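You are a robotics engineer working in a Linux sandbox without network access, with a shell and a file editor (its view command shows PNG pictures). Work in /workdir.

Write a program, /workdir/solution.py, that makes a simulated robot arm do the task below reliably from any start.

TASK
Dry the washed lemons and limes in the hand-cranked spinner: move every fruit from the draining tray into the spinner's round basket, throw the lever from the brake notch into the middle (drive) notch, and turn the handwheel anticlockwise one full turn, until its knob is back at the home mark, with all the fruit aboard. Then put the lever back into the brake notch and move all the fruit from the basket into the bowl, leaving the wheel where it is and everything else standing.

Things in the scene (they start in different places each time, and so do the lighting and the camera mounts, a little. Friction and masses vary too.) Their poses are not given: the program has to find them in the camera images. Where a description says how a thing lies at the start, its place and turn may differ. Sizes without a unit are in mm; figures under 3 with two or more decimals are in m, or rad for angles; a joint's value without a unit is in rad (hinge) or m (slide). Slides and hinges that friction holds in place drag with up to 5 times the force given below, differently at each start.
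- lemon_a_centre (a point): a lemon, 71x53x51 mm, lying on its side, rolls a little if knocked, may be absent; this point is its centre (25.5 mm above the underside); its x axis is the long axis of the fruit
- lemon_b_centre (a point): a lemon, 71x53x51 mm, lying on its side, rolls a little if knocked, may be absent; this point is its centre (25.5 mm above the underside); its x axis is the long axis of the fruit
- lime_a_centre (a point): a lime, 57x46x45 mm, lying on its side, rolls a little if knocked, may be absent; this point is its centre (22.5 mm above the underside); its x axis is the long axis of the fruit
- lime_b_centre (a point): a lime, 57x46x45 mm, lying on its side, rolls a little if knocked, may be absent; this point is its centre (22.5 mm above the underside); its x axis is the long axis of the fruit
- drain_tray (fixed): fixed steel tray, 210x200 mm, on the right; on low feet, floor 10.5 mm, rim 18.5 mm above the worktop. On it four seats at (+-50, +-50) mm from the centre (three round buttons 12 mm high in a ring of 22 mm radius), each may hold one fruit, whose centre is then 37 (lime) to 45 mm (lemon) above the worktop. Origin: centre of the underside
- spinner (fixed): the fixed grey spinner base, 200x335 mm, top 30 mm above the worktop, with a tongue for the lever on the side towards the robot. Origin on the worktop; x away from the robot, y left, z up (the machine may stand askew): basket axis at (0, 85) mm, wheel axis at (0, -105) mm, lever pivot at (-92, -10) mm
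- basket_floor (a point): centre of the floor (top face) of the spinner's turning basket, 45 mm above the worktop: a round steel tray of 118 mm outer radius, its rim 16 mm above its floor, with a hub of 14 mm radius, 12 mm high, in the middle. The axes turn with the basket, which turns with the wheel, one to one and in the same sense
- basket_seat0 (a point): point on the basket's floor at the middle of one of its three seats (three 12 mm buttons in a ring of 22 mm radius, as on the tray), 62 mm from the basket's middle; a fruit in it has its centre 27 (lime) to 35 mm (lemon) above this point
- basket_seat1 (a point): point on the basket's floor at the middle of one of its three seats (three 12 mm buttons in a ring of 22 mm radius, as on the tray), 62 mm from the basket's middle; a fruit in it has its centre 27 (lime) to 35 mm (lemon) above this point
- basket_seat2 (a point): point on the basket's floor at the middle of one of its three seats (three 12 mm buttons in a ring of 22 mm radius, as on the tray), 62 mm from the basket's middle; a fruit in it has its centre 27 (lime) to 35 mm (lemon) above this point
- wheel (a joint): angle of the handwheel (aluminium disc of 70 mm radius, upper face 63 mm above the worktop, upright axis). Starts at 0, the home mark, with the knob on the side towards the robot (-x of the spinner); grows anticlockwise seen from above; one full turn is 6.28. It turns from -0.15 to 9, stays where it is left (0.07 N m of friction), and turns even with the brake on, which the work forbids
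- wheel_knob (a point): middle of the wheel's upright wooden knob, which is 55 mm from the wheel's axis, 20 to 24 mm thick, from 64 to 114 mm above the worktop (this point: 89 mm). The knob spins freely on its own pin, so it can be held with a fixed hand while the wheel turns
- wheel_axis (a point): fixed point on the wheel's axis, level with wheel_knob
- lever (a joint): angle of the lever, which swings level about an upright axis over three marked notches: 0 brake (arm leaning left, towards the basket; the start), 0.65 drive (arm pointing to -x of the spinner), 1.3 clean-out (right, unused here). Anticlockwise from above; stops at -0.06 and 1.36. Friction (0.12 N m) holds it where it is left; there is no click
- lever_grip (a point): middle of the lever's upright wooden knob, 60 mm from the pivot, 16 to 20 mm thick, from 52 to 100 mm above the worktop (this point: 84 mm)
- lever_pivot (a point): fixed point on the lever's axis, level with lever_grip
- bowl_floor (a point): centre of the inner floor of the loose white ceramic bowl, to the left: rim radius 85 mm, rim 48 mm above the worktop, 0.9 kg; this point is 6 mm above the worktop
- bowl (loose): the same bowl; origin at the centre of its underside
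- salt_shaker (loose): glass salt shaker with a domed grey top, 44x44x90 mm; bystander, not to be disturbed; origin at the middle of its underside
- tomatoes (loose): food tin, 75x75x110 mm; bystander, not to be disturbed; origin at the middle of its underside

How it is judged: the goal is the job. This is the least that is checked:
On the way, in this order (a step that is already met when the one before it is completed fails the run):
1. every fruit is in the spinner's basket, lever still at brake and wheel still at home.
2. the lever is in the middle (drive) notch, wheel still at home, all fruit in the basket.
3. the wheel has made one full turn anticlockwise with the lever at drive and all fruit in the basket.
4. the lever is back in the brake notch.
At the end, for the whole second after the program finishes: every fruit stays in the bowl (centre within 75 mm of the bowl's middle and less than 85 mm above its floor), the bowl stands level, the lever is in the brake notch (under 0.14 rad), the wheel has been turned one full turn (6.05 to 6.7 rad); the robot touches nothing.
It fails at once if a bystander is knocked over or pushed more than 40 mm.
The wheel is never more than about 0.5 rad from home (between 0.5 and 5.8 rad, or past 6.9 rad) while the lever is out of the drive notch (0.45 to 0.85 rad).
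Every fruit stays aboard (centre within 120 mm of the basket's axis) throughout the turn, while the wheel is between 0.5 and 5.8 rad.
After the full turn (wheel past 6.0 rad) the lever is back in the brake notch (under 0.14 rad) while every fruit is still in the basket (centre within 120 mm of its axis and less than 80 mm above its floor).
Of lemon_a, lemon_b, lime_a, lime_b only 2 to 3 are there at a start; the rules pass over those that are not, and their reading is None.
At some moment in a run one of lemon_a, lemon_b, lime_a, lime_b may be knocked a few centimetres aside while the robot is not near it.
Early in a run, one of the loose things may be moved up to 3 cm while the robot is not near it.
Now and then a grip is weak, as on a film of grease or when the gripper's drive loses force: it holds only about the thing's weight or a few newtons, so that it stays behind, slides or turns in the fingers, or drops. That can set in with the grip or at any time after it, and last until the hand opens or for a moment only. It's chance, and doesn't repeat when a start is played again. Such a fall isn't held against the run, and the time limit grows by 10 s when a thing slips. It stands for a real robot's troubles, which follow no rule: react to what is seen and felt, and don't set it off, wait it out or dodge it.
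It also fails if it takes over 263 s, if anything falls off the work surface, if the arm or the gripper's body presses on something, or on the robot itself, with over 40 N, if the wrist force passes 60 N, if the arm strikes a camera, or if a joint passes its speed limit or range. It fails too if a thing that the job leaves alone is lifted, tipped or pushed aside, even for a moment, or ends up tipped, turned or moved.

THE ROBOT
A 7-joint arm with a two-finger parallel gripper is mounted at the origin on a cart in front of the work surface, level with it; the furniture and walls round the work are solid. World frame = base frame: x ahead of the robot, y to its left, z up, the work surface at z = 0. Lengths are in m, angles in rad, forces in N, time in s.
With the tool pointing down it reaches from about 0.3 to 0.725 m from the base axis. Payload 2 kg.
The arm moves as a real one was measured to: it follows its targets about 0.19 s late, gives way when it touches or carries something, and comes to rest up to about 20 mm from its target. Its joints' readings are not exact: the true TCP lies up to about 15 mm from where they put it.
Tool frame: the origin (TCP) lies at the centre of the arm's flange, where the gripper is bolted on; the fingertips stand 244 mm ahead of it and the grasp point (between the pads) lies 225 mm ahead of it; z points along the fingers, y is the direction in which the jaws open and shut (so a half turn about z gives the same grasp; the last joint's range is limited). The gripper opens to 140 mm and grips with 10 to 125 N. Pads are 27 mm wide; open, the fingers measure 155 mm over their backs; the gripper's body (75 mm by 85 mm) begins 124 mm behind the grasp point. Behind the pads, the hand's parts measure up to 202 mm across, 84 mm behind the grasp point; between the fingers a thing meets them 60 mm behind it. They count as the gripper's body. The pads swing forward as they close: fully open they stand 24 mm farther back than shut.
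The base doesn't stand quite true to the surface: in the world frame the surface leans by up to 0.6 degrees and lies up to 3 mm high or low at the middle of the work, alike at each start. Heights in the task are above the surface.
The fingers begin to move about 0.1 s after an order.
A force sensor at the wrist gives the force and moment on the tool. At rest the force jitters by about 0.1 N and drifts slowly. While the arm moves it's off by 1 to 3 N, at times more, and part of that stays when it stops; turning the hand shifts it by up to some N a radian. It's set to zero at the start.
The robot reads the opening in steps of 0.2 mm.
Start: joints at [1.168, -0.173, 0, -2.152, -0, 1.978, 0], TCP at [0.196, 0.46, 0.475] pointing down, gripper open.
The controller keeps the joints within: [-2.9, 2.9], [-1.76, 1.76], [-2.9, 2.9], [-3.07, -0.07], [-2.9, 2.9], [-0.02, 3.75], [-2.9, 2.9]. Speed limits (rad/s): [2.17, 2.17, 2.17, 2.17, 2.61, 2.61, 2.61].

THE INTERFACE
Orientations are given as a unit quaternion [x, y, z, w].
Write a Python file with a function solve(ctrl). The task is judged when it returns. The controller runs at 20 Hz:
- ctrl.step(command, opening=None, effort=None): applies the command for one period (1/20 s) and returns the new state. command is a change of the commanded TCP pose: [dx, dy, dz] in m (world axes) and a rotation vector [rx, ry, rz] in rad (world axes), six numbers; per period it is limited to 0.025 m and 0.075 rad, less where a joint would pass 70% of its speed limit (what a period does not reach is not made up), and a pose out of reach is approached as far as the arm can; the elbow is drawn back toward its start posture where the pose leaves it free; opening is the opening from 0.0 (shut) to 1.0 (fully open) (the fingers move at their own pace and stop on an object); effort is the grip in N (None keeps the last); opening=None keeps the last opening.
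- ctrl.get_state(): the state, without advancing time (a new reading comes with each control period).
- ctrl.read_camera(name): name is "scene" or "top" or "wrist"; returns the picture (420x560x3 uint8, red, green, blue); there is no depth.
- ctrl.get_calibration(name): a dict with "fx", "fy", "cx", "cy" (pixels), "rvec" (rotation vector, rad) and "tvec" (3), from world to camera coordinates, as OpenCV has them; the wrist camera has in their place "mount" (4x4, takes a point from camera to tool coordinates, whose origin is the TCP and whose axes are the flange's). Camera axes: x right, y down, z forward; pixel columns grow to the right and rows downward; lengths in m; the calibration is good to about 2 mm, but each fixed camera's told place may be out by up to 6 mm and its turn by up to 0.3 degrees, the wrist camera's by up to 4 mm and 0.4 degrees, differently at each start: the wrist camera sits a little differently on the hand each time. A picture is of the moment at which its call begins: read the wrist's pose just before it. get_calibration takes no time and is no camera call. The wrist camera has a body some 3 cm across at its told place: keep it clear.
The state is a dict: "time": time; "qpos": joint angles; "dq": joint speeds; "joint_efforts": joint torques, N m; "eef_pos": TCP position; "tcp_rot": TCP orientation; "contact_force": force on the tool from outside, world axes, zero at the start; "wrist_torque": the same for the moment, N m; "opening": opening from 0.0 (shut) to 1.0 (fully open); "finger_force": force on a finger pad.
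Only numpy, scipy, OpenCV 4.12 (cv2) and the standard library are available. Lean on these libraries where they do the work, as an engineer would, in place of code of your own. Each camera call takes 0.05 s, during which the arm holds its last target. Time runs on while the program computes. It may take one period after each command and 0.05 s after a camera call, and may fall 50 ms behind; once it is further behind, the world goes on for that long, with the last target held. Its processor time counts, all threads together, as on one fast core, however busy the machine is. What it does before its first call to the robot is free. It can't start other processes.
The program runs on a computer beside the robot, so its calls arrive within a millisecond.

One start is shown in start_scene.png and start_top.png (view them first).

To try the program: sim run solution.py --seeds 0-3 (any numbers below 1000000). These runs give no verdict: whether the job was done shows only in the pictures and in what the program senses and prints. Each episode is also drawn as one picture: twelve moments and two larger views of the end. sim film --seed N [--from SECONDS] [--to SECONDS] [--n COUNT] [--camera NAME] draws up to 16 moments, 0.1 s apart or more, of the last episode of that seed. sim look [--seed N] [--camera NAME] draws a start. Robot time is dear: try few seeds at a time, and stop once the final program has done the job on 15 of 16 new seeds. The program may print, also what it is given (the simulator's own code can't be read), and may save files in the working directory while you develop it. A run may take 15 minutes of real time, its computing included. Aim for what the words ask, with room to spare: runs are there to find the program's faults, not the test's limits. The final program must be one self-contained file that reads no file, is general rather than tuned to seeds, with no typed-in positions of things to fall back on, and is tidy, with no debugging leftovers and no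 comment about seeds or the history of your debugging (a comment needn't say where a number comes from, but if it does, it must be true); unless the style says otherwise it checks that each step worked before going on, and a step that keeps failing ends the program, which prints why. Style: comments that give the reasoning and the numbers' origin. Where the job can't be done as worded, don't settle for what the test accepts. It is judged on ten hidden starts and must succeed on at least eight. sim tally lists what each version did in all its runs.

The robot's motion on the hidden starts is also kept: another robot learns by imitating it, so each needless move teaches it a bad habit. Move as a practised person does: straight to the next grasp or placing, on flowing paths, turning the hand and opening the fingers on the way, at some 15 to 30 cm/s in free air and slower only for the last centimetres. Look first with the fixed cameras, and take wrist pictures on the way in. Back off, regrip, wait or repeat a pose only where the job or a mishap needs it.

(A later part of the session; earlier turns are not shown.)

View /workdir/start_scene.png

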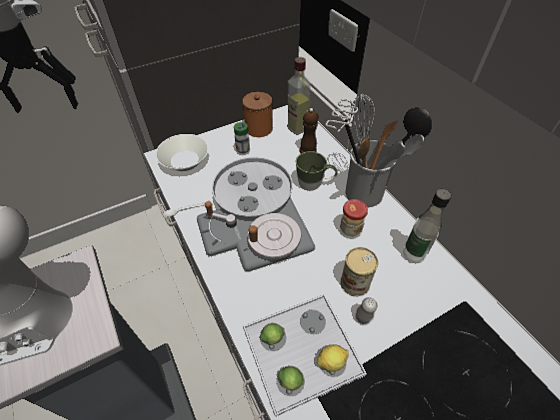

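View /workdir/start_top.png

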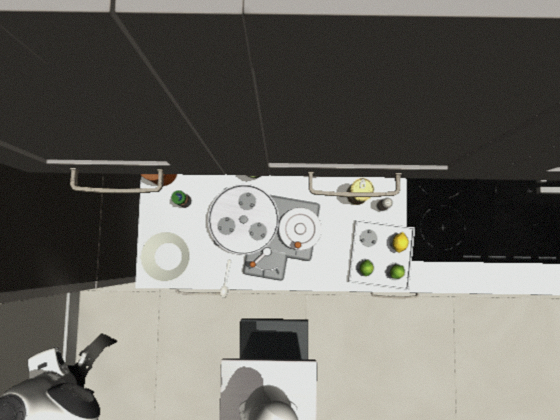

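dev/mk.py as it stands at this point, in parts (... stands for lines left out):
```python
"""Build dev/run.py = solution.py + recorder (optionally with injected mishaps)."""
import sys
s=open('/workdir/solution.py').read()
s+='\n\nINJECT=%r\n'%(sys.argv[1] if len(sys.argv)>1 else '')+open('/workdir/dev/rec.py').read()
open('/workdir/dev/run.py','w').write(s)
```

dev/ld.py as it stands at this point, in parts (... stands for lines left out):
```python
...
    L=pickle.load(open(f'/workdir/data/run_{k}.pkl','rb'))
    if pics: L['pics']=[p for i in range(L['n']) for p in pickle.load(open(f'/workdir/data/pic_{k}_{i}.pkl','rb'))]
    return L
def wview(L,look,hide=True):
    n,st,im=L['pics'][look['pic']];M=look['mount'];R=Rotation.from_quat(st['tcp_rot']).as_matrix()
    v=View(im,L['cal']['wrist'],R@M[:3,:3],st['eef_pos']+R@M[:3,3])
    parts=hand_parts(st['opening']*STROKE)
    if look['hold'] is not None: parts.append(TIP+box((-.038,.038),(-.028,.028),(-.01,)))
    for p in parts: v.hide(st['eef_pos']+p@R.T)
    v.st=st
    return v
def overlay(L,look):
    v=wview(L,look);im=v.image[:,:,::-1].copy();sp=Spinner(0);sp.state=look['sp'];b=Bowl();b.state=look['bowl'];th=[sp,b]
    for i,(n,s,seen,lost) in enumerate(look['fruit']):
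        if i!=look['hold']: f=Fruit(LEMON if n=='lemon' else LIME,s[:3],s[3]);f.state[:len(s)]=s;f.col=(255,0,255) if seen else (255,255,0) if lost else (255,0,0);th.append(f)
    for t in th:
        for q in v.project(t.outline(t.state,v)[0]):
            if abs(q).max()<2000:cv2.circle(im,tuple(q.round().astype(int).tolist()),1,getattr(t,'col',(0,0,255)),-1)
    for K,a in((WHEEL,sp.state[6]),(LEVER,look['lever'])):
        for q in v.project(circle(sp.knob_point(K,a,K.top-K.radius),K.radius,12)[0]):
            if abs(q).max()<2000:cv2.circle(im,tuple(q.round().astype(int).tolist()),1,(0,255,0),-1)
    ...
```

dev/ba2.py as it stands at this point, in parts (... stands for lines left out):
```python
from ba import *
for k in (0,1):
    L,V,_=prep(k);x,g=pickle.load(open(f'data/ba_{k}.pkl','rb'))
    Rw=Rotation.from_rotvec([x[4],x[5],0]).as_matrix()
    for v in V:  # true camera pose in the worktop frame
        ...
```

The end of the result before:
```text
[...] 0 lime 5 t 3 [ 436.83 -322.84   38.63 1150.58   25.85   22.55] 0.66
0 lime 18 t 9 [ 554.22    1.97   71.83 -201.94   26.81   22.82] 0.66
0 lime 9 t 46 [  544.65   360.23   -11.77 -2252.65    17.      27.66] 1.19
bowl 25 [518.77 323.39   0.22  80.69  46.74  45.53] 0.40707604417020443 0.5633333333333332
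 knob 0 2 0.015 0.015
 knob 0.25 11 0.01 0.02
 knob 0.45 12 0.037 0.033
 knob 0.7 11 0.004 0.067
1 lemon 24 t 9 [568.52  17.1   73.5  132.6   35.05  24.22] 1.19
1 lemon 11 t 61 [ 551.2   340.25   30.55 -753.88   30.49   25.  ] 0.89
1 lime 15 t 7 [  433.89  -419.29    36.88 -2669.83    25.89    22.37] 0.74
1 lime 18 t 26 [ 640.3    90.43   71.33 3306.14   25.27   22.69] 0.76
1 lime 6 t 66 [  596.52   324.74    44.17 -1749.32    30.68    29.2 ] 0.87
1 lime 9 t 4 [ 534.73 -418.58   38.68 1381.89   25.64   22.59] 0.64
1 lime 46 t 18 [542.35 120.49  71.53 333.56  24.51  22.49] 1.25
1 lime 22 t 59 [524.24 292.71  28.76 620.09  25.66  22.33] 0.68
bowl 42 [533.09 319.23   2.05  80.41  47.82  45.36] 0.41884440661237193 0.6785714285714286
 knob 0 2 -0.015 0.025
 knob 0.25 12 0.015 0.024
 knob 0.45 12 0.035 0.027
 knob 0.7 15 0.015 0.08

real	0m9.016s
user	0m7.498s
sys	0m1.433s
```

```bash
cd /workdir; cp solution.py dev/solution_v1.py; python3 - <<'E'
s=open('solution.py').read()
def cut(a,b,new):
    global s
    i=s.index(a);j=s.index(b,i);s=s[:i]+new+s[j:]
def rep(a,b):
    global s
    assert s.count(a)==1,(s.count(a),a);s=s.replace(a,b)

cut('"""Dry lemons','# ---- The things.','''"""Dry lemons and limes in a hand-cranked spinner and move them to a bowl.

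Seeing: every thing is an outline of known size that is fitted to the edges in
a picture. The fixed cameras give the first estimates, good to about a
centimetre. Wrist pictures taken on the way refine them in one Kalman filter,
which also learns the errors of the arm's joint readings.

Moving: the fingertips follow smooth arches (rise, cross and descend, all
overlapping) towards goals that the pictures keep correcting.

Lengths are in m, angles in rad. A pose is (x, y, z, yaw) of the point between
the fingertips, with the hand pointing down.
"""
from collections import deque, namedtuple
from copy import copy
from functools import cached_property

import cv2
import numpy as np
from scipy.linalg import block_diag
from scipy.optimize import approx_fprime, least_squares, linear_sum_assignment
from scipy.spatial.transform import Rotation

cv2.setNumThreads(1)  # the time of all threads is charged, so more gain nothing

''')
cut('# ---- The things.','class Failure','''# ---- The things. Sizes are the task's, or measured in wrist pictures. ---------
BASKET_AXIS = np.array([0.0, 0.085, 0.045])  # spinner frame, on the basket's floor
BASKET_RADIUS, BASKET_RIM = 0.118, 0.016
SEAT_RING = 0.062
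SEAT_BEARINGS = np.arange(3) * 2 * np.pi / 3  # seen with the wheel at home
WHEEL_CENTRE, WHEEL_RADIUS = np.array([0.0, -0.105, 0.063]), 0.070
LEVER_PIVOT, BASE_TOP = np.array([-0.092, -0.010, 0.0]), 0.030
BRAKE, DRIVE, FULL_TURN = 0.0, 0.65, 2 * np.pi
BOWL_RIM = (0.081, 0.048)  # inner radius (measured), height
BOWL_FLOOR = (0.0455, 0.006)  # radius (measured), height
TRAY_FLOOR = 0.0105

# half_length and radius are those of the ellipsoid that matches the outline,
# without the pointed ends; roundness is how much that size varies with the view.
# seated is the centre's height above a seat. depth is how far the fingertips
# reach below the centre, which leaves them 5 mm or more above the buttons.
Kind = namedtuple("Kind", "name half_length radius roundness seated depth hues")
LEMON = Kind("lemon", 0.0330, 0.0258, 0.03, 0.034, 0.013, (38, 67))
LIME = Kind("lime", 0.0260, 0.0226, 0.01, 0.027, 0.010, (67, 100))
WOOD_HUES = (12, 36)  # measured hues: wood 18-28, lemons 42-62, limes 70-92 degrees

# zero is the bearing of the knob's arm in the spinner's frame at joint angle 0.
Knob = namedtuple("Knob", "name pivot arm zero radius bottom top")
WHEEL = Knob("wheel", tuple(WHEEL_CENTRE[:2]), 0.055, np.pi, 0.011, 0.064, 0.114)
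LEVER = Knob("lever", tuple(LEVER_PIVOT[:2]), 0.060, np.pi - DRIVE, 0.009, 0.052, 0.100)

# ---- The robot ---------------------------------------------------------------
PERIOD = 0.05
STROKE = 0.140
TIP = np.array([0.0, 0.0, 0.242])  # fingertips in the tool frame, round a fruit
PAD_HALF_WIDTH, PAD_THICKNESS = 0.0135, 0.0075
KNUCKLE = 0.031  # (202 - 140) / 2 mm: what the linkage adds outside each pad
REACH = (0.30, 0.76)  # the task's 0.725 m holds at any height; low down there is a little more
UP = np.array([0.0, 0.0, 1.0])

# ---- The manner of working ---------------------------------------------------
CRUISE_HEIGHT = 0.145  # of the fingertips: 30 mm over the wheel's knob, the tallest thing passed
CARRY_HEIGHT = 0.160  # a held fruit hangs 15 mm below the fingertips
CRUISE_SPEED, LIFT_SPEED, CRANK_SPEED = 0.28, 0.18, 0.09  # m/s
TURN_SPEED = 1.0  # rad/s
MAX_YAW = 1.75  # keeps the last joint in range, and the camera off the utensils at the back
FRUIT_GRIP, KNOB_GRIP = 30.0, 50.0  # N; a fruit weighs about 1 N, a knob drags with up to 10 N
APPROACH_SLACK, RELEASE_SLACK = 0.028, 0.014  # opening beyond a thing's width
KNOB_DEPTH = 0.028  # fingertips below a knob's top, which keeps them above the basket's rim
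PICTURE_INTERVAL = 0.25
TRIES = 5


''')
cut('def circle(','def line(','''def arc(centre, radius, angles, bright_inside=False):
    tangents = unit(angles + (-np.pi / 2 if bright_inside else np.pi / 2))
    return np.array([centre + radius * unit(angles), tangents])


def circle(centre, radius, count, bright_inside=False):
    return arc(centre, radius, np.arange(count) * 2 * np.pi / count, bright_inside)


''')
rep('def tip_length(gap):','''def join(outlines):
    return np.concatenate(outlines, axis=1)


def shifted(outline, shift):
    return np.array([outline[0] + shift, outline[1]])


def flange(joints):
    """Rotation, origin and Jacobian of the flange, from the Franka arm's link
    table (which reproduces the reported TCP to 0.1 mm)."""
    offsets = (0, 0, 0, 0.0825, -0.0825, 0, 0.088)
    lengths = (0.333, 0, 0.316, 0, 0.384, 0, 0.107)
    twists = np.pi / 2 * np.array([0, -1, 1, 1, -1, 1, 1])
    rotation, origin, axes, origins = np.eye(3), np.zeros(3), [], []
    for offset, length, twist, joint in zip(offsets, lengths, twists, joints):
        origin = origin + offset * rotation[:, 0]
        rotation = rotation @ cv2.Rodrigues(np.array([twist, 0.0, 0.0]))[0] @ turned(joint)
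        origin = origin + length * rotation[:, 2]
        axes.append(rotation[:, 2])
        origins.append(origin)
    return rotation, origin, np.hstack([np.cross(axes, origin - np.array(origins)), axes]).T


def tip_length(gap):''')
rep('parts = [box((-0.008, 0.04)','parts = [box((-0.011, 0.04)')
rep('root = box((-0.018, 0.018), (0.008, 0.065), (0.06, 0.07))','root = box((-0.018, 0.018), (0.005, 0.065), (0.06, 0.07))')
rep('''    def project(self, points):''','''    def corrected(self, points, joint_errors):
        """Where points would seem to be if the joints had these errors."""
        return points

    def project(self, points):''')
rep('''        """Steel, worktop and floor stay under a saturation of 0.3; black has noise."""
        saturation, value = self.hsv[..., 1], self.hsv[..., 2]
        return ((saturation > 0.3) & (saturation * value > 12)).astype(np.uint8)
''','''        """Steel and crockery stay under a saturation of 0.2, the beige floor under
        0.25, and fruit above 0.3 even in glare. Black has only noise for colour."""
        hue, saturation, value = cv2.split(self.hsv)
        beige = (hue > 32) & (hue < 55)
        return ((saturation > np.where(beige, 0.3, 0.25)) & (saturation * value > 12)).astype(np.uint8)

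    def without_colour(self):
        """The same view with fruit and knobs marked as hiding what is behind."""
        view = copy(self)
        view.clear = self.clear & ~cv2.dilate(self.coloured, np.ones((5, 5)))
        return view
''')
rep('''        normals = self.normals(outline + [[shifts.mean(axis=0)], [np.zeros(3)]])[1]''','''        normals = self.normals(shifted(outline, shifts.mean(axis=0)))[1]''')
cut('# ---- Things that are found','# ---- Where the fingers fit','''class WristView(View):
    """A wrist picture, whose pose is only as good as the joint angles."""

    def __init__(self, image, calibration, mount, state, joint_errors):
        self.joint_errors = joint_errors
        self.tool_rotation, self.tool_origin, self.jacobian = flange(state["qpos"] + joint_errors)
        super().__init__(image, calibration, self.tool_rotation @ mount[:3, :3], self.from_tool(mount[:3, 3]))
        for part in hand_parts(state["opening"] * STROKE):
            self.hide(self.from_tool(part))

    def from_tool(self, points):
        return self.tool_origin + points @ self.tool_rotation.T

    def corrected(self, points, joint_errors):
        twist = self.jacobian @ (joint_errors - self.joint_errors)
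        return (points - self.tool_origin - twist[:3]) @ cv2.Rodrigues(twist[3:])[0] + self.tool_origin


# ---- Things that are found and followed in pictures --------------------------
class Belief:
    """Mean and covariance of all that is estimated. The first seven entries are
    the errors of the joint readings; 15 mm at the TCP is some 0.01 rad a joint."""

    JOINTS = np.arange(7)

    def __init__(self):
        self.mean, self.covariance = np.zeros(0), np.zeros((0, 0))
        self.add(np.zeros(7), [0.012] * 7)

    @property
    def joint_errors(self):
        return self.mean[self.JOINTS]

    def add(self, mean, spread):
        self.mean = np.append(self.mean, mean)
        self.covariance = block_diag(self.covariance, np.diag(np.square(spread)))
        return np.arange(len(self.mean) - len(mean), len(self.mean))

    def loosen(self, index, spread):
        self.covariance[index, index] += np.square(spread)

    def revise(self, index, mean, covariance):
        """Take over a better estimate of some entries; the correlated ones follow."""
        old = self.covariance[np.ix_(index, index)]
        gain = np.linalg.solve(old, self.covariance[index]).T
        self.mean += gain @ (mean - self.mean[index])
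        self.covariance += gain @ (covariance - old) @ gain.T
        self.covariance = (self.covariance + self.covariance.T) / 2


class Thing:
    """Some entries of a belief, beginning with (x, y, z), and their outline."""

    channel = "grey"
    edge_noise = 1.5  # pixels; edges scatter by 0.4, but neighbours err together

    def __init__(self, belief, state, spread):
        self.belief, self.index = belief, belief.add(state, spread)

    @property
    def state(self):
        return self.belief.mean[self.index]

    @property
    def position(self):
        return self.state[:3]

    def put(self, values, first=0):
        self.belief.mean[self.index[first:first + len(values)]] = values

    def loosen(self, spread, first=0):
        self.belief.loosen(self.index[first:first + len(spread)], spread)

    def outline(self, state, view):
        raise NotImplementedError

    def seen(self, view, state=None, joint_errors=None):
        """The outline, placed for projecting into the view."""
        points, tangents = self.outline(self.state if state is None else state, view)
        errors = self.belief.joint_errors if joint_errors is None else joint_errors
        return np.array([view.corrected(points, errors), tangents])

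    def share_in(self, view, state=None):
        return view.shows(self.seen(view, state)[0]).mean()

    def best_shift(self, views, shifts, state=None):
        """Coarse search: (agreement, shift) of the best of the shifts."""
        score = np.mean([view.agreement(self.seen(view, state), shifts) for view in views], axis=0)
        return score.max(), shifts[score.argmax()]

    def fit(self, view, start=None, reaches=(5, 2), least=0.0):
        """Robust Kalman update from the edges in one picture, searched round start.
        It is dropped unless 55 % of the outline in view, and the share least of
        the whole outline, ends up on an edge."""
        index = np.append(self.belief.JOINTS, self.index)
        prior = self.belief.mean[index]
        whiten = np.linalg.inv(np.linalg.cholesky(self.belief.covariance[np.ix_(index, index)]))
        x = prior if start is None else np.append(prior[:7], start)

        def misses(x):
            return ((view.project(self.seen(view, x[7:], x[:7])[0]) - edge) * normal).sum(axis=1)[found]

        for reach in reaches:
            edge, normal, found = view.edges(self.seen(view, x[7:], x[:7]), getattr(view, self.channel), reach)
            if found.sum() < 12:
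                return False
            # Within a few pixels the projection is as good as linear.
            slope = np.vstack([approx_fprime(x, misses, 1e-6) / self.edge_noise, whiten])
            value = np.append(misses(x) / self.edge_noise, whiten @ (x - prior))
            result = least_squares(lambda step: value + slope @ step, np.zeros_like(x), lambda _: slope,
                                   loss="soft_l1", x_scale="jac", max_nfev=6)
            x = x + result.x
        hits = np.sum(np.abs(misses(x)) < 1.3)
        if hits < len(found) * max(least, 0.55 * self.share_in(view, x[7:])):
            return False
        self.belief.revise(index, x, np.linalg.inv(slope.T @ slope))
        return True


class Fingertips(Thing):
    """The open pads as the wrist camera sees them. How far they seem to be from
    their true place is the error of the camera's told mount."""

    edge_noise = 0.7

    def __init__(self):
        super().__init__(Belief(), np.zeros(3), [0.003] * 3)

    def outline(self, state, view):
        tip, half, edges = tip_length(STROKE), PAD_HALF_WIDTH, []
        for side in (1, -1):
            inner, outer = side * STROKE / 2, side * (STROKE / 2 + PAD_THICKNESS)
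            corners = [(-half, outer, tip), (-half, inner, tip), (half, inner, tip),
                       (half, inner, tip - 0.045)][::-side]
            edges += [line(a, b, 10) for a, b in zip(corners, corners[1:])]
        return shifted(join(edges), state)


def spinner_markings():
    """Edges that do not turn, all measured by fitting them to whole runs' wrist
    pictures: wheel, lever's cap, basket's inner rim and hub, then the light arc
    and the three dark notches on the tongue."""
    scale = LEVER_PIVOT + 0.031 * UP
    edges = [circle(WHEEL_CENTRE - 0.0005 * UP, 0.0692, 32, bright_inside=True),
             circle(LEVER_PIVOT + 0.0575 * UP, 0.0123, 10, bright_inside=True),
             circle(BASKET_AXIS + 0.0152 * UP, 0.114, 40),
             circle(BASKET_AXIS + 0.008 * UP, 0.0146, 8),
             arc(scale, 0.0608, np.pi + np.linspace(-0.6, 0.6, 8)),
             arc(scale, 0.0633, np.pi + np.linspace(-0.6, 0.6, 8), bright_inside=True)]
    for bearing in np.pi + DRIVE * np.array([-1, 0, 1]):
        inner, outer = scale + 0.067 * unit(bearing), scale + 0.084 * unit(bearing)
        side = 0.0039 * unit(bearing + np.pi / 2)
        edges += [line(inner - side, outer - side, 3), line(outer + side, inner + side, 3)]
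    return join(edges)


class Spinner(Thing):
    """State: origin, yaw, lean about x and y, and the angle of wheel and basket."""

    MARKINGS = spinner_markings()
    SEATS = join([circle(SEAT_RING * unit(a), 0.0302, 20) for a in SEAT_BEARINGS])  # dark discs

    def __init__(self, belief):
        # The task allows the worktop 3 mm of height and 0.01 rad of lean.
        super().__init__(belief, np.zeros(7), [0.01, 0.01, 0.002, 0.05, 0.006, 0.006, 0.002])
        self.lever = BRAKE
        self.locked = False

    @property
    def yaw(self):
        return self.state[3]

    def to_world(self, points, state=None):
        state = self.state if state is None else state
        lean = cv2.Rodrigues(np.array([state[4], state[5], 0.0]))[0]
        return points @ (lean @ turned(state[3])).T + state[:3]

    def outline(self, state, view):
        seats = shifted(self.SEATS @ turned(state[6]).T, BASKET_AXIS)
        points, tangents = join([seats, self.MARKINGS])
        return np.array([self.to_world(points, state), tangents @ turned(state[3]).T])

    def basket_points(self, radius, bearings):
        """Points on the basket's floor, which turn with the wheel."""
        return self.to_world(BASKET_AXIS + radius * unit(self.angle(WHEEL) + bearings))

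    def holds(self, point):
        """A fruit that lies against the rim has its centre under 95 mm from the axis."""
        return apart(point, self.to_world(BASKET_AXIS)) < 0.105

    def angle(self, knob):
        return self.state[6] if knob is WHEEL else self.lever

    def set_angle(self, knob, angle):
        if knob is WHEEL:
            self.put([angle], first=6)
        else:
            self.lever = angle

    def knob_point(self, knob, angle, height):
        return self.to_world(np.append(knob.pivot, height) + knob.arm * unit(knob.zero + angle))

    def follow(self, view):
        """Update from a wrist picture, if enough of the machine is in it."""
        view = view.without_colour()
        self.loosen([0.01], first=6)  # a fruit that is set down can turn the basket a little
        if self.share_in(view) < (0.15 if self.locked else 0.3):
            return
        start = self.state
        if not self.locked:
            steps = np.linspace(-0.03, 0.03, 25)
            start[:3] += self.best_shift([view], grid(steps, steps))[1]
        self.locked = self.fit(view, start, (4, 2) if self.locked else (6, 3, 2), least=0.12)
        if not self.locked:
            self.belief.loosen(self.belief.JOINTS, [0.002] * 7)  # do not cling to a bad fit

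    def read_knob(self, knob, view):
        """Find the angle near the present one at which the knob covers the most
        wood in the picture. Says whether it was seen. Views from aside are left
        out: they scatter by 0.07 rad, those from above by 0.02."""
        middle = self.knob_point(knob, self.angle(knob), knob.top)
        if apart(middle, view.origin) > 0.55 * (view.origin[2] - middle[2]):
            return False
        angles = self.angle(knob) + np.arange(-0.8, 0.8, 0.01)
        body = np.vstack([circle(z * UP, r * knob.radius, 8)[0] for r in (0.5, 1.0)
                          for z in np.linspace(knob.bottom + 0.008, knob.top - knob.radius, 4)])
        points = self.knob_point(knob, angles, 0.0)[:, None] + body
        pixels = view.project(view.corrected(points, self.belief.joint_errors))
        clear = view.clear.astype(np.float32)
        wood = cv2.blur(view.mask(WOOD_HUES).astype(np.float32), (9, 9))
        score = sample((2 * wood - 1) * clear, pixels).mean(axis=1)
        best = score.argmax()
        if sample(clear, pixels[best][None]).mean() < 0.9 or score[best] < 0.15:
            return False
        self.set_angle(knob, angles[best])
        return True

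    def surface(self):
        """Points on the parts that a finger could land on."""
        parts = [circle(BASKET_AXIS + BASKET_RIM * UP, BASKET_RADIUS - 0.002, 120)[0],
                 circle(BASKET_AXIS + 0.012 * UP, 0.014, 12)[0],
                 grid(np.linspace(-0.1, 0.1, 21), np.linspace(-0.1675, 0.1675, 34), [BASE_TOP]),
                 grid(np.linspace(-0.178, -0.1, 9), np.linspace(-0.08, 0.06, 15), [BASE_TOP]),
                 circle(LEVER_PIVOT + 0.058 * UP, 0.012, 10)[0]]
        parts += [circle(WHEEL_CENTRE, r, 60)[0] for r in (WHEEL_RADIUS, 0.055, 0.04)]
        knobs = [circle(self.knob_point(k, self.angle(k), k.top), k.radius, 12)[0] for k in (WHEEL, LEVER)]
        return np.vstack([self.to_world(np.vstack(parts))] + knobs)


class Bowl(Thing):
    """White on white, but its wall is darker than its rim and its floor."""

    edge_noise = 3.0  # faint edges, often next to those of shadows
    EDGES = join([circle(BOWL_RIM[1] * UP, BOWL_RIM[0], 36),
                  circle(BOWL_FLOOR[1] * UP, BOWL_FLOOR[0], 28, bright_inside=True)])

    def __init__(self, belief):
        super().__init__(belief, np.zeros(3), [0.01, 0.01, 0.004])

    def outline(self, state, view):
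        return shifted(self.EDGES, state)

    def holds(self, point):
        """Three fruit side by side lie up to 45 mm from the middle."""
        return apart(point, self.state) < 0.065

    def follow(self, view):
        """Update from a wrist picture. The search is wide, as the bowl is loose."""
        view = view.without_colour()
        if self.share_in(view) > 0.5:
            steps = np.linspace(-0.048, 0.048, 33)
            score, shift = self.best_shift([view], grid(steps, steps))
            if score > 0.2:
                self.loosen(np.abs(shift[:2]) + 0.001)
                self.fit(view, self.state + shift, (4, 2), least=0.35)

    def surface(self):
        rings = np.linspace(BOWL_FLOOR, BOWL_RIM, 9)
        return np.vstack([circle(self.state + z * UP, r, 60)[0] for r, z in rings])


class Bystander(Thing):
    """An upright cylinder that is darker than the worktop."""

    def __init__(self, radius, height, near):
        super().__init__(Belief(), near, [0.01] * 3)
        self.radius, self.height = radius, height

    def outline(self, state, view):
        away = np.arctan2(*(state - view.origin)[1::-1])
        left, up = self.radius * unit(away + np.pi / 2), self.height * UP
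        half = np.linspace(-1.3, 1.3, 10) + away
        return join([line(state - left, state - left + up, 8), arc(state + up, self.radius, half),
                     line(state + left + up, state + left, 8), arc(state, self.radius, half + np.pi)])

    def surface(self):
        return circle(self.state + self.height * UP, self.radius, 30)[0]


Sighting = namedtuple("Sighting", "pixel yaw")


def sight_fruit(view, kind):
    """Round patches of a fruit's hue and size within the arm's reach. Wherever a
    fruit lies, its centre is 55 +- 35 mm high: near enough to judge its size."""
    mask = cv2.morphologyEx(view.mask(kind.hues) & view.clear, cv2.MORPH_CLOSE, np.ones((3, 3)))
    depth = cv2.distanceTransform(mask, cv2.DIST_L2, 5)
    sightings = []
    for _ in range(8):
        # Peaks of the distance to the border tell touching fruit apart.
        _, radius, _, peak = cv2.minMaxLoc(depth)
        if radius < 4:
            break
        cv2.circle(depth, peak, round(1.6 * radius), 0, -1)
        patch = cv2.circle(np.zeros_like(mask), peak, round(1.55 * radius), 1, -1) & mask
        pixels = cv2.findNonZero(patch)[:, 0]
        pixel = pixels.mean(axis=0)
        point = view.at_height(pixel, 0.055)
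        size = radius / (kind.radius * view.scale(point))
        if 0.68 < size < 1.4 and REACH[0] < np.hypot(*point[:2]) < REACH[1] + 0.02:
            long_axis = np.linalg.eigh(np.cov(pixels.T))[1][:, 1]
            along = view.at_height(pixel + long_axis, 0.055) - point
            sightings.append(Sighting(pixel, np.arctan2(along[1], along[0])))
    return sightings


class Fruit(Thing):
    """A level ellipsoid. State: centre, bearing of the long axis, relative size."""

    channel = "chroma"
    edge_noise = 3.0  # a fruit is only roughly an ellipsoid
    RING = circle(np.zeros(3), 1.0, 36, bright_inside=True)

    def __init__(self, belief, kind, position, yaw):
        super().__init__(belief, [*position, yaw, 1.0], [0.01, 0.01, 0.004, 0.3, kind.roundness])
        self.kind = kind
        self.seen_at = -np.inf
        self.lost = False

    def move_to(self, position, yaw, doubt):
        self.put([*position, yaw])
        self.loosen([doubt, doubt, doubt, 0.5, self.kind.roundness / 2])
        self.lost = False

    def shape(self, state):
        """Matrix that takes the unit sphere to the fruit."""
        return state[4] * turned(state[3]) * [self.kind.half_length, self.kind.radius, self.kind.radius]

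    def outline(self, state, view):
        shape = self.shape(state)
        eye = np.linalg.solve(shape, view.origin - state[:3])
        distance = np.linalg.norm(eye)
        x, y, z = eye / distance
        # Two axes square to the line of sight, which always comes from above.
        across = np.array([[z, 0, -x], [-x * y, x * x + z * z, -y * z]]) / np.hypot(x, z)
        ring = self.RING[..., :2] @ across
        ring[0] = ring[0] * np.sqrt(1 - distance ** -2) + eye / distance ** 2
        points, tangents = ring @ shape.T
        return np.array([points + state[:3], tangents / self.kind.radius])

    def follow(self, view, sighting):
        """Update from a picture. A fruit that has moved may lie at another height."""
        start = self.state
        start[:3] = view.at_height(sighting.pixel, start[2])
        start[3] += wrap(sighting.yaw - start[3], np.pi)
        if self.share_in(view, start) < 0.75:
            return False
        jump, covariance = apart(start, self.state), self.belief.covariance.copy()
        # Before the first wrist picture, 25 mm can be the cameras' errors alone.
        moved = jump > (0.012 if np.isfinite(self.seen_at) else 0.025)
        height_doubt = min(0.3 * jump, 0.03) if moved else 0.0003
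        self.loosen([0.0003 + jump / 2] * 2 + [height_doubt, 0.3, self.kind.roundness / 8])
        if self.fit(view, start, (9, 4, 2) if moved else (5, 2), least=0.5):
            return True
        self.belief.covariance = covariance
        return False

    def surface(self):
        """Points on the upper half."""
        dome = np.vstack([circle(np.sin(a) * UP, np.cos(a), 20)[0] for a in (0, 0.5, 0.9, 1.3)])
        return dome @ self.shape(self.state).T + self.position


def worktop_grid(step):
    """Places in front of the robot that the arm can reach."""
    points = grid(np.arange(REACH[0], REACH[1], step), np.arange(-REACH[1], REACH[1], step))
    return points[np.hypot(points[:, 0], points[:, 1]) < REACH[1]]


def find_spinner(belief, top):
    places = worktop_grid(0.006)
    places = places[np.abs(places[:, 1]) < 0.22]  # tray and bowl stand on its two sides
    trial, found = Spinner(Belief()), []
    for yaw in np.arange(-0.48, 0.5, 0.08):
        score, place = trial.best_shift([top], places, np.array([0, 0, 0, yaw, 0, 0, 0]))
        found.append((score, *place, yaw))
    trial.put(max(found)[1:])
    if not trial.fit(top, reaches=(3, 2)):
        raise Failure("the spinner is not to be seen")
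    # The fit shares the camera's own error, so its small covariance is not kept.
    spinner = Spinner(belief)
    spinner.put([*trial.state[:2], 0.0, trial.yaw])
    return spinner


def find_bowl(belief, top, scene, spinner):
    places = worktop_grid(0.005)
    places = places[places[:, 1] > spinner.to_world(BASKET_AXIS)[1] + BASKET_RADIUS]
    bowl = Bowl(belief)
    score, place = bowl.best_shift([top, scene], places)
    if score < 0.15:
        raise Failure("the bowl is not to be seen")
    bowl.put(place)
    return bowl


def find_fruit(belief, top, scene):
    """Fruit on the tray. Both cameras must put it in the same place at the
    tray's height, which rules out the tin's yellow lid and the green crockery."""
    fruit = []
    for kind in (LEMON, LIME):
        height = TRAY_FLOOR + kind.seated
        others = [scene.at_height(sighting.pixel, height) for sighting in sight_fruit(scene, kind)]
        for sighting in sight_fruit(top, kind):
            point = top.at_height(sighting.pixel, height)
            if any(apart(point, other) < 0.028 for other in others):
                fruit.append(Fruit(belief, kind, point, sighting.yaw))
    if not 2 <= len(fruit) <= 3:
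        raise Failure(f"{len(fruit)} fruit seen on the tray instead of two or three")
    return fruit


def find_bystanders(top, scene, spinner):
    """The tin and the salt shaker, searched for behind the wheel and the tray.
    The shaker's outline is that of its body, without the dome."""
    behind = spinner.to_world(WHEEL_CENTRE * [1, 1, 0]) + (0.1, -0.15, 0.0)
    shifts = grid(np.arange(-0.1, 0.13, 0.004), np.arange(-0.22, 0.22, 0.004))
    tin, salt = Bystander(0.0375, 0.110, behind), Bystander(0.020, 0.080, behind)
    # The cupboards may hide either from above; the shaker needs both views to be
    # told from its shadow.
    tin.put(behind + tin.best_shift([scene], shifts)[1])
    salt.put(behind + salt.best_shift([scene, scene, top], shifts)[1])
    return tin, salt


# ---- The arm -----------------------------------------------------------------
class Stroke:
    """A move from rest to rest, with smooth ramps up to and down from its speed."""

    RAMP = 0.6

    def __init__(self, start, way_time):
        """way_time is the way divided by the top speed."""
        self.start, self.way_time = start, max(way_time, 0.2)
        self.end = start + self.way_time + self.RAMP

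    def done(self, time):
        """Share of the way covered."""
        def run_up(t):
            u = np.clip(t / self.RAMP, 0, 1)
            return self.RAMP * (u ** 3 - u ** 4 / 2) + max(t - self.RAMP, 0)

        t = time - self.start
        return (run_up(t) - run_up(t - self.way_time)) / self.way_time


class Arm:
    """Makes the fingertips follow a target pose despite friction and load."""

    JOINT_STEP = 0.6 * PERIOD * np.array([2.17] * 4 + [2.61] * 3)  # under the controller's 70 %
    # Tuned on a model fitted to recorded moves: 2 mm off at the end of a descent,
    # against 5 mm without feedback.
    GAIN, DAMPING, TRIM_RATE = 1.3, 0.1, 1.5
    PUSH_RATE = 6.0  # a held knob damps the arm, which allows this faster integrator

    def __init__(self, ctrl, belief):
        self.ctrl, self.belief = ctrl, belief
        self.joint_errors = belief.joint_errors
        self.take(ctrl.get_state())
        self.sent = self.state["eef_pos"], Rotation.from_quat(self.state["tcp_rot"])
        self.target, self.expected, self.velocity = self.pose, self.pose[:3], np.zeros(3)
        self.pending = deque([self.expected] * 3, maxlen=3)
        self.miss, self.trim, self.feedback = np.zeros((3, 3))
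        self.push, self.push_along = 0.0, np.zeros(3)
        self.gap_order, self.effort = STROKE, None

    def take(self, state):
        """Work out the true pose. New joint errors are blended in, to avoid jolts."""
        self.state = state
        self.joint_errors += 0.3 * (self.belief.joint_errors - self.joint_errors)
        rotation, origin, self.jacobian = flange(state["qpos"] + self.joint_errors)
        self.pose = np.append(origin + rotation @ TIP, np.arctan2(rotation[1, 0], rotation[0, 0]))
        self.reading_shift = state["eef_pos"] - origin
        self.reading_turn = Rotation.from_quat(state["tcp_rot"]) * Rotation.from_matrix(rotation.T)

    @property
    def time(self):
        return self.ctrl.get_state()["time"]

    @property
    def gap(self):
        return self.state["opening"] * STROKE

    @property
    def force(self):
        return self.state["contact_force"]

    def send(self):
        """Command the target. The controller would drop what it cannot reach in a
        period, so the step is shortened here and the rest follows in the next."""
        upright = Rotation.from_euler("xz", [np.pi, self.target[3]])
        position = self.target[:3] + self.feedback - upright.apply(TIP) + self.reading_shift
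        turn = self.reading_turn * upright * self.sent[1].inv()
        command = np.append(position - self.sent[0], turn.as_rotvec())
        command /= max(1.0, np.linalg.norm(command[:3]) / 0.0245, np.linalg.norm(command[3:]) / 0.073,
                       np.max(np.abs(np.linalg.pinv(self.jacobian) @ command) / self.JOINT_STEP))
        self.sent = self.sent[0] + command[:3], Rotation.from_rotvec(command[3:]) * self.sent[1]
        self.take(self.ctrl.step(command, self.gap_order / STROKE, self.effort))

    def step(self, target=None, along=None):
        """One period towards target. along is the only direction in which a held
        knob lets the hand move; across it the arm is left to give way."""
        previous, before = self.target[:3], self.state["time"]
        if target is not None:
            self.target = target
        self.send()
        periods = max(1, round((self.state["time"] - before) / PERIOD))
        elapsed = periods * PERIOD
        self.velocity = (self.target[:3] - previous) / elapsed

        # The measured lag is two periods' delay, then 35 % of the rest per period.
        # Only what the arm misses beyond that is fed back.
        for held in [previous] * (periods - 1) + [self.target[:3]]:
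            self.pending.append(held)
            self.expected = self.expected + 0.35 * (self.pending[0] - self.expected)
        miss = self.expected - self.pose[:3]
        correction = self.GAIN * miss + self.DAMPING * (miss - self.miss) / elapsed
        self.miss = miss
        if along is None:
            self.trim = np.clip(self.trim + self.TRIM_RATE * elapsed * miss, -0.015, 0.015)
            self.push *= 0.5  # unwinds as the fingers open, so the hand does not spring on
        else:
            correction, self.push_along = along * (along @ correction), along
            self.push = np.clip(self.push + self.PUSH_RATE * elapsed * (along @ miss), -0.04, 0.04)
        self.feedback = self.trim + np.clip(correction, -0.02, 0.02) + self.push * self.push_along

    def wait(self, seconds):
        for _ in range(round(seconds / PERIOD)):
            self.step()

    def settle(self, tolerance, seconds):
        """Let the arm catch up with its target."""
        for _ in range(round(seconds / PERIOD)):
            if np.linalg.norm((self.target - self.pose)[:3]) < tolerance:
                return
            self.step()

    def brake(self):
        velocity = np.append(self.velocity, 0.0)
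        for share in (0.8, 0.6, 0.4, 0.2):
            self.step(self.target + share * PERIOD * velocity)

    def stop_descent(self):
        """After a touch: take back the lead that the target has over the hand."""
        self.target = np.array([*self.target[:2], max(self.target[2], self.pose[2] + 0.001), self.target[3]])
        self.expected = self.target[:3]
        self.pending.extend([self.expected] * 3)
        self.miss, self.feedback = self.expected - self.pose[:3], self.trim
        self.step()

    def grip(self, effort):
        """Close until the fingers stand still; returns the gap."""
        self.gap_order, self.effort = 0.0, effort
        self.wait(0.15)  # the fingers start 0.1 s late
        for _ in range(25):
            before = self.gap
            self.step()
            if abs(before - self.gap) < 0.0005:
                break
        return self.gap

    def release(self, gap):
        self.gap_order = gap
        self.wait(0.25)


''')
cut('def plan_grasp','def plan_release','''def plan_grasp(fruit, obstacles, yaw_now):
    """(pose, gap) for taking a fruit: across its waist if there is room, and with
    little turning. The costs only rank these wishes: 8 mm of room comes first."""
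    kind, obstacles, options = fruit.kind, near(obstacles, fruit.state), []
    # A lemon pops out if it is gripped far off its waist; a lime is nearly round.
    skews, skew_cost = ((0, 0.3, -0.3, 0.55, -0.55), 25) if kind is LEMON else (np.arange(-4, 5) * 0.39, 9)
    for skew in skews:
        width = 2 * np.hypot(kind.half_length * np.sin(skew), kind.radius * np.cos(skew))
        yaw = yaw_now + wrap(fruit.state[3] + skew - yaw_now, np.pi)
        if abs(yaw) > MAX_YAW:
            yaw -= np.copysign(np.pi, yaw)
        for slack, depth, cost in ((APPROACH_SLACK, kind.depth, 0), (0.016, kind.depth, 4), (0.016, 0.005, 9)):
            pose = np.append(fruit.position - depth * UP, yaw)
            cramp = max(0.0, 0.008 - finger_room(obstacles, pose, width + slack))
            cost += 2000 * cramp + skew_cost * abs(skew) + 4 * abs(yaw - yaw_now)
            options.append((cost, pose, width + slack))
    return min(options, key=lambda option: option[0])[1:]


''')
cut('MAX_YAW = 1.75  # keeps the last joint in range, and the camera off the utensils at the back\nCRUISE_HEIGHT = 0.145  # of the fingertips: 30 mm above','def solve(ctrl)','''
class Job:
    def __init__(self, ctrl):
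        self.ctrl, self.belief = ctrl, Belief()
        self.calibration = {name: ctrl.get_calibration(name) for name in ("top", "scene", "wrist")}
        top, scene = self.fixed_view("top"), self.fixed_view("scene")
        self.mount = self.calibrate_wrist()
        self.spinner = find_spinner(self.belief, top)
        self.bowl = find_bowl(self.belief, top, scene, self.spinner)
        self.fruit = find_fruit(self.belief, top, scene)
        self.tin, self.salt = find_bystanders(top, scene, self.spinner)
        self.arm = Arm(ctrl, self.belief)
        self.hold = None
        self.bumps = []  # where a fingertip may have landed on something unknown
        self.looked_at = -np.inf

    # -- Looking --
    def fixed_view(self, name):
        calibration = self.calibration[name]
        rotation = cv2.Rodrigues(calibration["rvec"])[0].T
        return View(self.ctrl.read_camera(name), calibration, rotation, -rotation @ calibration["tvec"])

    def calibrate_wrist(self):
        mount = np.array(self.calibration["wrist"]["mount"])
        view = View(self.ctrl.read_camera("wrist"), self.calibration["wrist"], mount[:3, :3], mount[:3, 3])
        fingertips = Fingertips()
        if fingertips.fit(view, reaches=(9, 4, 2)):  # otherwise the told mount will do
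            mount[:3, 3] -= fingertips.state
        return mount

    def wrist_view(self):
        state = self.ctrl.get_state()
        view = WristView(self.ctrl.read_camera("wrist"), self.calibration["wrist"], self.mount,
                         state, self.belief.joint_errors)
        if self.hold:
            view.hide(view.from_tool(TIP + box((-0.042, 0.042), (-0.028, 0.028), (-self.hold.depth,))))
        self.looked_at = state["time"]
        return view

    def lying_fruit(self):
        return [fruit for fruit in self.fruit if not (self.hold and fruit is self.hold.fruit)]

    def match_fruit(self, view):
        """Pairs (fruit, sighting). A fruit is looked for within 10 cm of its last
        place, which covers a knock; a lost one anywhere, among the patches left over."""
        pairs = []
        for kind in (LEMON, LIME):
            known = [fruit for fruit in self.lying_fruit() if fruit.kind is kind]
            sightings = sight_fruit(view, kind) if known else []
            if sightings:
                ways = np.array([[apart(view.at_height(s.pixel, fruit.state[2]), fruit.state)
                                  for s in sightings] for fruit in known])
                lost = np.array([[fruit.lost] for fruit in known])
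                costs = np.where(lost, 0.03 + 0.01 * ways, np.where(ways < 0.1, ways, 1.0))
                pairs += [(known[i], sightings[j]) for i, j in zip(*linear_sum_assignment(costs))
                          if costs[i, j] < 1.0]
        return pairs

    def look(self, subject=None):
        """Update the spinner and the fruit from a wrist picture, and the subject if
        that is the bowl or a knob. Says whether that knob was seen."""
        view = self.wrist_view()
        # The joints' errors are nearly constant; this lets the filter follow the rest.
        self.belief.loosen(self.belief.JOINTS, [0.0002] * 7)
        self.spinner.follow(view)
        for fruit, sighting in self.match_fruit(view):
            if fruit.follow(view, sighting):
                fruit.seen_at, fruit.lost = self.looked_at, False
        for fruit in self.lying_fruit():
            points = fruit.surface()
            if fruit.seen_at < self.looked_at and view.shows(points).all():
                fruit.lost |= sample(view.coloured, view.project(points)[None]).mean() < 0.1
        if subject is self.bowl:
            self.bowl.follow(view)
        return isinstance(subject, Knob) and self.spinner.read_knob(subject, view)

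    def survey(self, name):
        """Check the fruit with a fixed camera. It is too coarse to improve on the
        wrist's estimates, so only a clear change of place is taken over, and only
        if a whole fruit's outline fits there."""
        view = self.fixed_view(name)
        view.hide(np.vstack([self.tin.surface(), self.tin.surface() * [1, 1, 0]]))
        for fruit, sighting in self.match_fruit(view):
            point = view.at_height(sighting.pixel, 0.055 if fruit.lost else fruit.state[2])
            if (fruit.lost or apart(point, fruit.state) > 0.04) \\
                    and Fruit(Belief(), fruit.kind, point, sighting.yaw).fit(view, reaches=(3, 2), least=0.65):
                fruit.move_to(point, sighting.yaw, 0.025)

    def search(self, fruit):
        """Find a lost fruit: from here if possible, else from high above the
        spinner, the bowl and the tray's side, which also unblocks the fixed cameras."""
        middle = self.spinner.to_world(LEVER_PIVOT)
        lookouts = [np.array([middle[0], y, 0.25, 0.0]) for y in (middle[1], self.bowl.state[1], middle[1] - 0.3)]
        lookouts.sort(key=lambda pose: -apart(pose, self.arm.pose))
        while True:
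            self.look()
            for name in ("top", "scene"):
                if fruit.lost:
                    self.survey(name)
            if not fruit.lost:
                return
            if not lookouts:
                raise Failure(f"a {fruit.kind.name} is nowhere to be seen")
            lookout = lookouts.pop()
            self.travel(lambda: (lookout, None), interrupt=lambda: not fruit.lost)

    def obstacles(self, but):
        things = [self.spinner, self.bowl, self.tin, self.salt, *(f for f in self.fruit if f is not but)]
        return np.vstack([thing.surface() for thing in things] + self.bumps)

    # -- Moving --
    def travel(self, plan, subject=None, interrupt=lambda: False, touch=6.0):
        """Go to the (pose, gap) that plan() gives, asking it again after every
        picture. Ends early when interrupt() says so, or when the descent meets
        more than touch newtons. Returns how far above its goal the hand stopped,
        or None if it was interrupted."""
        arm = self.arm
        start, now = arm.target, arm.time
        aim, gap = plan()
        way = apart(start, aim)
        height = CARRY_HEIGHT if self.hold else CRUISE_HEIGHT
        height = max(aim[2], start[2] if way < 0.008 and abs(aim[3] - start[3]) < 0.3 else height)
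        rising = height - start[2] > 0.02
        # The overlaps round the corners, and still leave the first and the last
        # 45 mm of height upright: that takes the fingers past the fruit's tops.
        cross = Stroke(now + 0.35 * rising, max(way / CRUISE_SPEED, abs(aim[3] - start[3]) / TURN_SPEED))
        rise = Stroke(now, (height - start[2]) / LIFT_SPEED) if rising else cross
        descent = Stroke(max(cross.end - 0.5, rise.end - 0.2 if rising else now), (height - aim[2]) / LIFT_SPEED)
        end = descent.end if height > aim[2] else max(cross.end, rise.end)
        eased, goal = aim, aim
        forces = deque(maxlen=8)
        while now < end:
            if now - self.looked_at > PICTURE_INTERVAL - 0.01 and now < end - 0.3:
                self.look(subject)
                aim, gap = plan()
            if interrupt():
                arm.brake()
                return None
            if gap is not None and (not rising or now > cross.start + 0.25):
                arm.gap_order = gap
            # Two filters in a row blend corrections in without a jolt.
            eased = eased + np.clip(0.45 * (aim - eased), [-0.01] * 3 + [-0.05], [0.01] * 3 + [0.05])
            goal = goal + 0.45 * (eased - goal)
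            due = arm.time + PERIOD
            target = start + (goal - start) * cross.done(due)
            target[2] = start[2] + (height - start[2]) * rise.done(due) + (goal[2] - height) * descent.done(due)
            arm.step(target)
            now = arm.time
            # The sensor's offset wanders, so a touch is a rise over its recent past.
            forces.append(arm.force[2])
            if now > descent.start + 0.3 and forces[-1] - np.median(forces) > touch:
                arm.stop_descent()
                return arm.pose[2] - aim[2]
        arm.step(aim)
        arm.settle(0.003, 0.3)
        return arm.pose[2] - aim[2]

    def back_off(self, subject=None):
        """Straight up, for a fresh view of what lies below."""
        pose = np.array([*self.arm.target[:2], CRUISE_HEIGHT, self.arm.target[3]])
        self.travel(lambda: (pose, None), subject)

    # -- Fruit --
    def pick(self, fruit, vessel):
        """Take a fruit that is to go into vessel. Says whether it is in the hand."""
        arm, began = self.arm, self.arm.time
        yaw = arm.target[3]

        def closing_in():
            return arm.velocity[2] < -0.02 and arm.pose[2] < fruit.state[2] + 0.07

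        def plan():
            nonlocal yaw
            pose, gap = plan_grasp(fruit, self.obstacles(fruit), yaw)
            if closing_in():
                pose[3] = yaw  # too low to turn any more
            yaw = pose[3]
            return pose, gap

        def interrupt():
            """Never come down on a fruit that has not been seen, or is rolling."""
            fruit.lost |= closing_in() and fruit.seen_at < began
            astray = closing_in() and apart(arm.target, fruit.state) > 0.018
            return fruit.lost or astray or vessel.holds(fruit.state)

        short = self.travel(plan, vessel, interrupt)
        if short is None:
            return False
        if arm.pose[2] > fruit.state[2] - 0.001 and short > 0.003:
            print(f"a finger landed on something beside a {fruit.kind.name}")
            aside = (arm.gap + PAD_THICKNESS) / 2 * unit(arm.pose[3] + np.pi / 2)
            self.bumps += [arm.pose[:3] + aside, arm.pose[:3] - aside]
            self.back_off()
            return False
        open_gap = arm.gap_order
        width = arm.grip(FRUIT_GRIP)
        if not 1.5 * fruit.kind.radius < width < 2.3 * fruit.kind.half_length:
            print(f"missed a {fruit.kind.name}")
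            arm.release(open_gap)
            self.back_off()
            return False
        offset = fruit.position - arm.pose[:3]
        self.hold, self.bumps = Hold(fruit, offset @ unit(arm.pose[3]), offset[2], width), []
        return True

    def spots(self, vessel, kind):
        """Places for a fruit: (its centre at rest, yaw of the hand, cost in mm of fall)."""
        if vessel is self.spinner:
            # The seats, from the tray's side on; the floor between them if a
            # knocked fruit is in the way.
            seats = vessel.basket_points(SEAT_RING, SEAT_BEARINGS[::-1]) + kind.seated * UP
            floor = vessel.basket_points(0.078, SEAT_BEARINGS + np.pi / 3) + kind.radius * UP
            places = list(zip([*seats, *floor], (0, 1, 2, 20, 20, 20)))
        else:
            # Three fruit of 53 mm touch on a ring of 31 mm.
            ring = vessel.position + 0.031 * unit(SEAT_BEARINGS) + (BOWL_FLOOR[1] + kind.radius) * UP
            places = [(point, 0) for point in ring]
        return [(centre, self.spinner.yaw + turn, cost + 10 * abs(turn))
                for centre, cost in places for turn in (0.0, 0.5, -0.5, 1.0, -1.0)]

    def place(self, vessel):
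        arm, hold, fruit = self.arm, self.hold, self.hold.fruit
        chosen = None

        def plan():
            nonlocal chosen
            spots = self.spots(vessel, fruit.kind)
            if chosen is not None:
                # Change the choice only for a real gain, and not on the way down.
                centre, yaw, cost = spots[chosen]
                spots[chosen] = centre, yaw, cost - (1000 if arm.velocity[2] < -0.02 else 8)
            chosen, pose = plan_release(fruit.kind, hold, spots, self.obstacles(fruit))
            return pose, None

        def dropped():
            return arm.gap < 1.3 * fruit.kind.radius

        arrived = self.travel(plan, vessel, dropped, touch=2.5) is not None and not dropped()
        self.hold = None
        if arrived:
            centre = arm.pose[:3] + hold.along * unit(arm.pose[3]) + hold.depth * UP
            fruit.move_to(centre, arm.pose[3], 0.004)
            arm.release(arm.gap + RELEASE_SLACK)
        else:
            print(f"a {fruit.kind.name} slipped from the fingers")
            arm.release(hold.width + APPROACH_SLACK)
            self.watch_fall(fruit)

    def watch_fall(self, fruit):
        """Follow a dropped fruit until it lies still, or has failed to show twice."""
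        fruit.lost = True
        self.look()
        for _ in range(12):
            before, was_lost = fruit.position, fruit.lost
            self.arm.wait(0.15)
            self.look()
            if was_lost == fruit.lost and apart(before, fruit.state) < 0.003:
                return

    def strays(self, vessel):
        return [fruit for fruit in self.fruit if fruit.lost or not vessel.holds(fruit.state)]

    def gather(self, vessel):
        """Bring every fruit into the basket or the bowl, nearest first."""
        for _ in range(TRIES * len(self.fruit)):
            strays = self.strays(vessel)
            if not strays:
                return
            fruit = min(strays, key=lambda f: (not f.lost, apart(f.state, self.arm.pose)))
            if fruit.lost:
                self.search(fruit)
            elif np.hypot(*fruit.state[:2]) > REACH[1]:
                raise Failure(f"a {fruit.kind.name} has rolled out of reach")
            elif self.pick(fruit, vessel):
                self.place(vessel)
        if self.strays(vessel):
            raise Failure("a fruit keeps getting away")

    # -- Lever and wheel --
    def knob_pose(self, knob, angle):
        """The pads face the way the knob goes at the end of its path, so where it
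        stops does not depend on friction: the hand turns with the lever, and
        keeps the bearing of the home mark at the wheel, whose knob spins."""
        yaw = self.spinner.yaw + (angle - DRIVE if knob is LEVER else 0.0)
        return np.append(self.spinner.knob_point(knob, angle, knob.top - KNOB_DEPTH), yaw)

    def swing(self, knob, goal):
        """Lead the held knob round its axis; False if it left the fingers or jammed."""
        arm, spinner = self.arm, self.spinner
        start, width = spinner.angle(knob), arm.gap
        stroke = Stroke(arm.time, abs(goal - start) / (CRANK_SPEED / knob.arm if knob is WHEEL else TURN_SPEED))
        axis = spinner.to_world(np.append(knob.pivot, knob.top - KNOB_DEPTH))
        # A stiff knob bends the arm; the push gets 2 s more to make that up.
        while arm.time < stroke.end + 2.0:
            angle = spinner.angle(knob)
            arm.step(self.knob_pose(knob, start + (goal - start) * stroke.done(arm.time + PERIOD)),
                     along=unit(spinner.yaw + knob.zero + angle + np.pi / 2))
            if abs(arm.gap - width) > 0.005 or np.linalg.norm(arm.force) > 35:
                arm.brake()
                return False
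            x, y = (arm.pose[:3] - axis)[:2]
            spinner.set_angle(knob, angle + wrap(np.arctan2(y, x) - spinner.yaw - knob.zero - angle))
            if arm.time > stroke.end - 0.1 and abs(spinner.angle(knob) - goal) < 0.02:
                break
        return True

    def set_knob(self, knob, goal, vessel):
        """Bring the lever or the wheel to goal, with all the fruit in vessel."""
        arm, spinner = self.arm, self.spinner
        gap = 2 * knob.radius + APPROACH_SLACK
        for _ in range(TRIES):
            self.gather(vessel)
            short = self.travel(lambda: (self.knob_pose(knob, spinner.angle(knob)), gap), knob,
                                interrupt=lambda: self.strays(vessel))
            self.survey("scene")  # it sees the basket, which the hand hides from the wrist camera
            if short is None or self.strays(vessel):
                continue
            if short > KNOB_DEPTH / 2:
                print(f"a finger landed on the {knob.name}'s knob")
                self.back_off(knob)
                continue
            held = abs(arm.grip(KNOB_GRIP) - 2 * knob.radius) < 0.006 and self.swing(knob, goal)
            arm.release(gap)
            if not (held and self.look(knob)):
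                print(f"lost the {knob.name}'s knob")
                self.back_off(knob)
                if not self.look(knob):
                    continue
            # 0.08 rad is under 5 mm at the knob, and well inside a notch.
            if abs(spinner.angle(knob) - goal) < 0.08:
                return
        raise Failure(f"the {knob.name} does not get to {goal:.2f} rad")

    def keep_wheel(self, angle, vessel):
        """A falling fruit can nudge the basket, and the wheel with it."""
        if abs(self.spinner.angle(WHEEL) - angle) > 0.14:
            print("the wheel has been nudged off its mark")
            self.set_knob(WHEEL, angle, vessel)

    def run(self):
        basket = self.spinner
        self.gather(basket)
        self.keep_wheel(0.0, basket)
        self.set_knob(LEVER, DRIVE, basket)
        self.set_knob(WHEEL, FULL_TURN, basket)
        self.set_knob(LEVER, BRAKE, basket)
        for _ in range(TRIES):
            self.gather(self.bowl)
            self.keep_wheel(FULL_TURN, self.bowl)
            self.back_off(self.bowl)
            self.look(self.bowl)
            if not self.strays(self.bowl):
                return
        raise Failure("the fruit does not stay in the bowl")


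''')
open('solution.py','w').write(s)

s=open('dev/rec.py').read()
rep("mount=s.mount,r=r","mount=s.mount,r=r,dq=s.belief.joint_errors,locked=s.spinner.locked")
rep("j.arm.trim.copy(),o,np.array(c)","np.r_[j.arm.feedback,j.arm.push],o,np.array(c),j.arm.joint_errors.copy()")
rep("f(s.arm.trim)","f(s.arm.feedback)")
open('dev/rec.py','w').write(s)
s=open('dev/ld.py').read()
cut('def wview','def sheet','''def wview(L,look,hide=True):
    n,st,im=L['pics'][look['pic']];v=WristView(im,L['cal']['wrist'],look['mount'],st,look['dq']);v.st=st
    return v
def overlay(L,look):
    v=wview(L,look);im=v.image[:,:,::-1].copy();B=Belief();sp=Spinner(B);sp.put(look['sp']);b=Bowl(B);b.put(look['bowl']);th=[sp,b]
    for i,(n,s,seen,lost) in enumerate(look['fruit']):
        if i!=look['hold']: f=Fruit(B,LEMON if n=='lemon' else LIME,s[:3],s[3]);f.put(s);f.col=(255,0,255) if seen else (255,255,0) if lost else (255,0,0);th.append(f)
    for t in th:
        for q in v.project(t.outline(t.state,v)[0]):
            if abs(q).max()<2000:cv2.circle(im,tuple(q.round().astype(int).tolist()),1,getattr(t,'col',(0,0,255)),-1)
    for K,a in((WHEEL,sp.state[6]),(LEVER,look['lever'])):
        for q in v.project(circle(sp.knob_point(K,a,K.top-K.radius),K.radius,12)[0]):
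            if abs(q).max()<2000:cv2.circle(im,tuple(q.round().astype(int).tolist()),1,(0,255,0),-1)
    cv2.putText(im,'%.2f'%look['t'],(5,20),0,.7,(0,0,255),2)
    return im
''')
open('dev/ld.py','w').write(s)
E
cat > dev/replay.py <<'E'
from ld import *
k=int(sys.argv[1]);L=load(k)
class C:
    cur=None
    def get_calibration(s,n):return L['cal'][n]
    def get_state(s):return s.cur[1] if s.cur else L['pics'][0][1]
    def read_camera(s,n):return s.cur[2] if s.cur else [p for p in L['pics'] if p[0]==n][0][2]
c=C();t=time.process_time();j=Job(c);print('init',time.process_time()-t)
try: x,g=pickle.load(open(f'data/ba_{k}.pkl','rb'))
except: x=None
prev=None;TT=[]
for n,l in enumerate(L['looks']):
    c.cur=L['pics'][l['pic']]
    if prev is not None and l['hold']!=prev: f=j.fruit[prev];s=l['fruit'][prev][1];f.move_to(s[:3]-[0,0,0],s[3],.006)
    prev=l['hold'];j.hold=None if prev is None else Hold(j.fruit[prev],0,.01,.05)
    if n and abs(l['sp'][6]-L['looks'][n-1]['sp'][6])>1:j.spinner.put([l['sp'][6]],6)
    o=j.spinner.state;t=time.process_time();j.look(j.bowl if l['sp'][6]>3 else None);t=time.process_time()-t;TT.append(t)
    R,p,J=flange(c.cur[1]['qpos']+j.belief.joint_errors);tip=p+R@TIP;e=0
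    if x is not None:  # fingertip in the spinner's frame: filter minus batch
        R2,p2,_=flange(c.cur[1]['qpos']+np.r_[x[6:12],x[14]]);t2=p2+R2@(TIP+x[15:18]);loc=lambda t,s:(t-s[:3])@(Rotation.from_rotvec([s[4],s[5],0]).as_matrix()@turned(s[3]))
        e=(loc(tip,j.spinner.state)-loc(t2,x))*1e3
    if len(sys.argv)<3 or n%int(sys.argv[2])==0 or n<22: print('%.1f %3.0fms'%(l['t'],t*1e3),int(j.spinner.locked),'e',e,'dq',(j.belief.joint_errors*1e3).round(),'w %.2f'%j.spinner.state[6],*[np.r_[f.state[:3]*1e3,f.state[4]*100].round() if f.seen_at==j.looked_at else 'L' if f.lost else '-' for f in j.fruit])
print(np.percentile(TT,[50,90,100])*1e3,j.spinner.state*1e3,j.bowl.state*1e3)
E
export OMP_NUM_THREADS=1 OPENBLAS_NUM_THREADS=1; python3 dev/replay.py 0 3;python3 dev/replay.py 1 5
```

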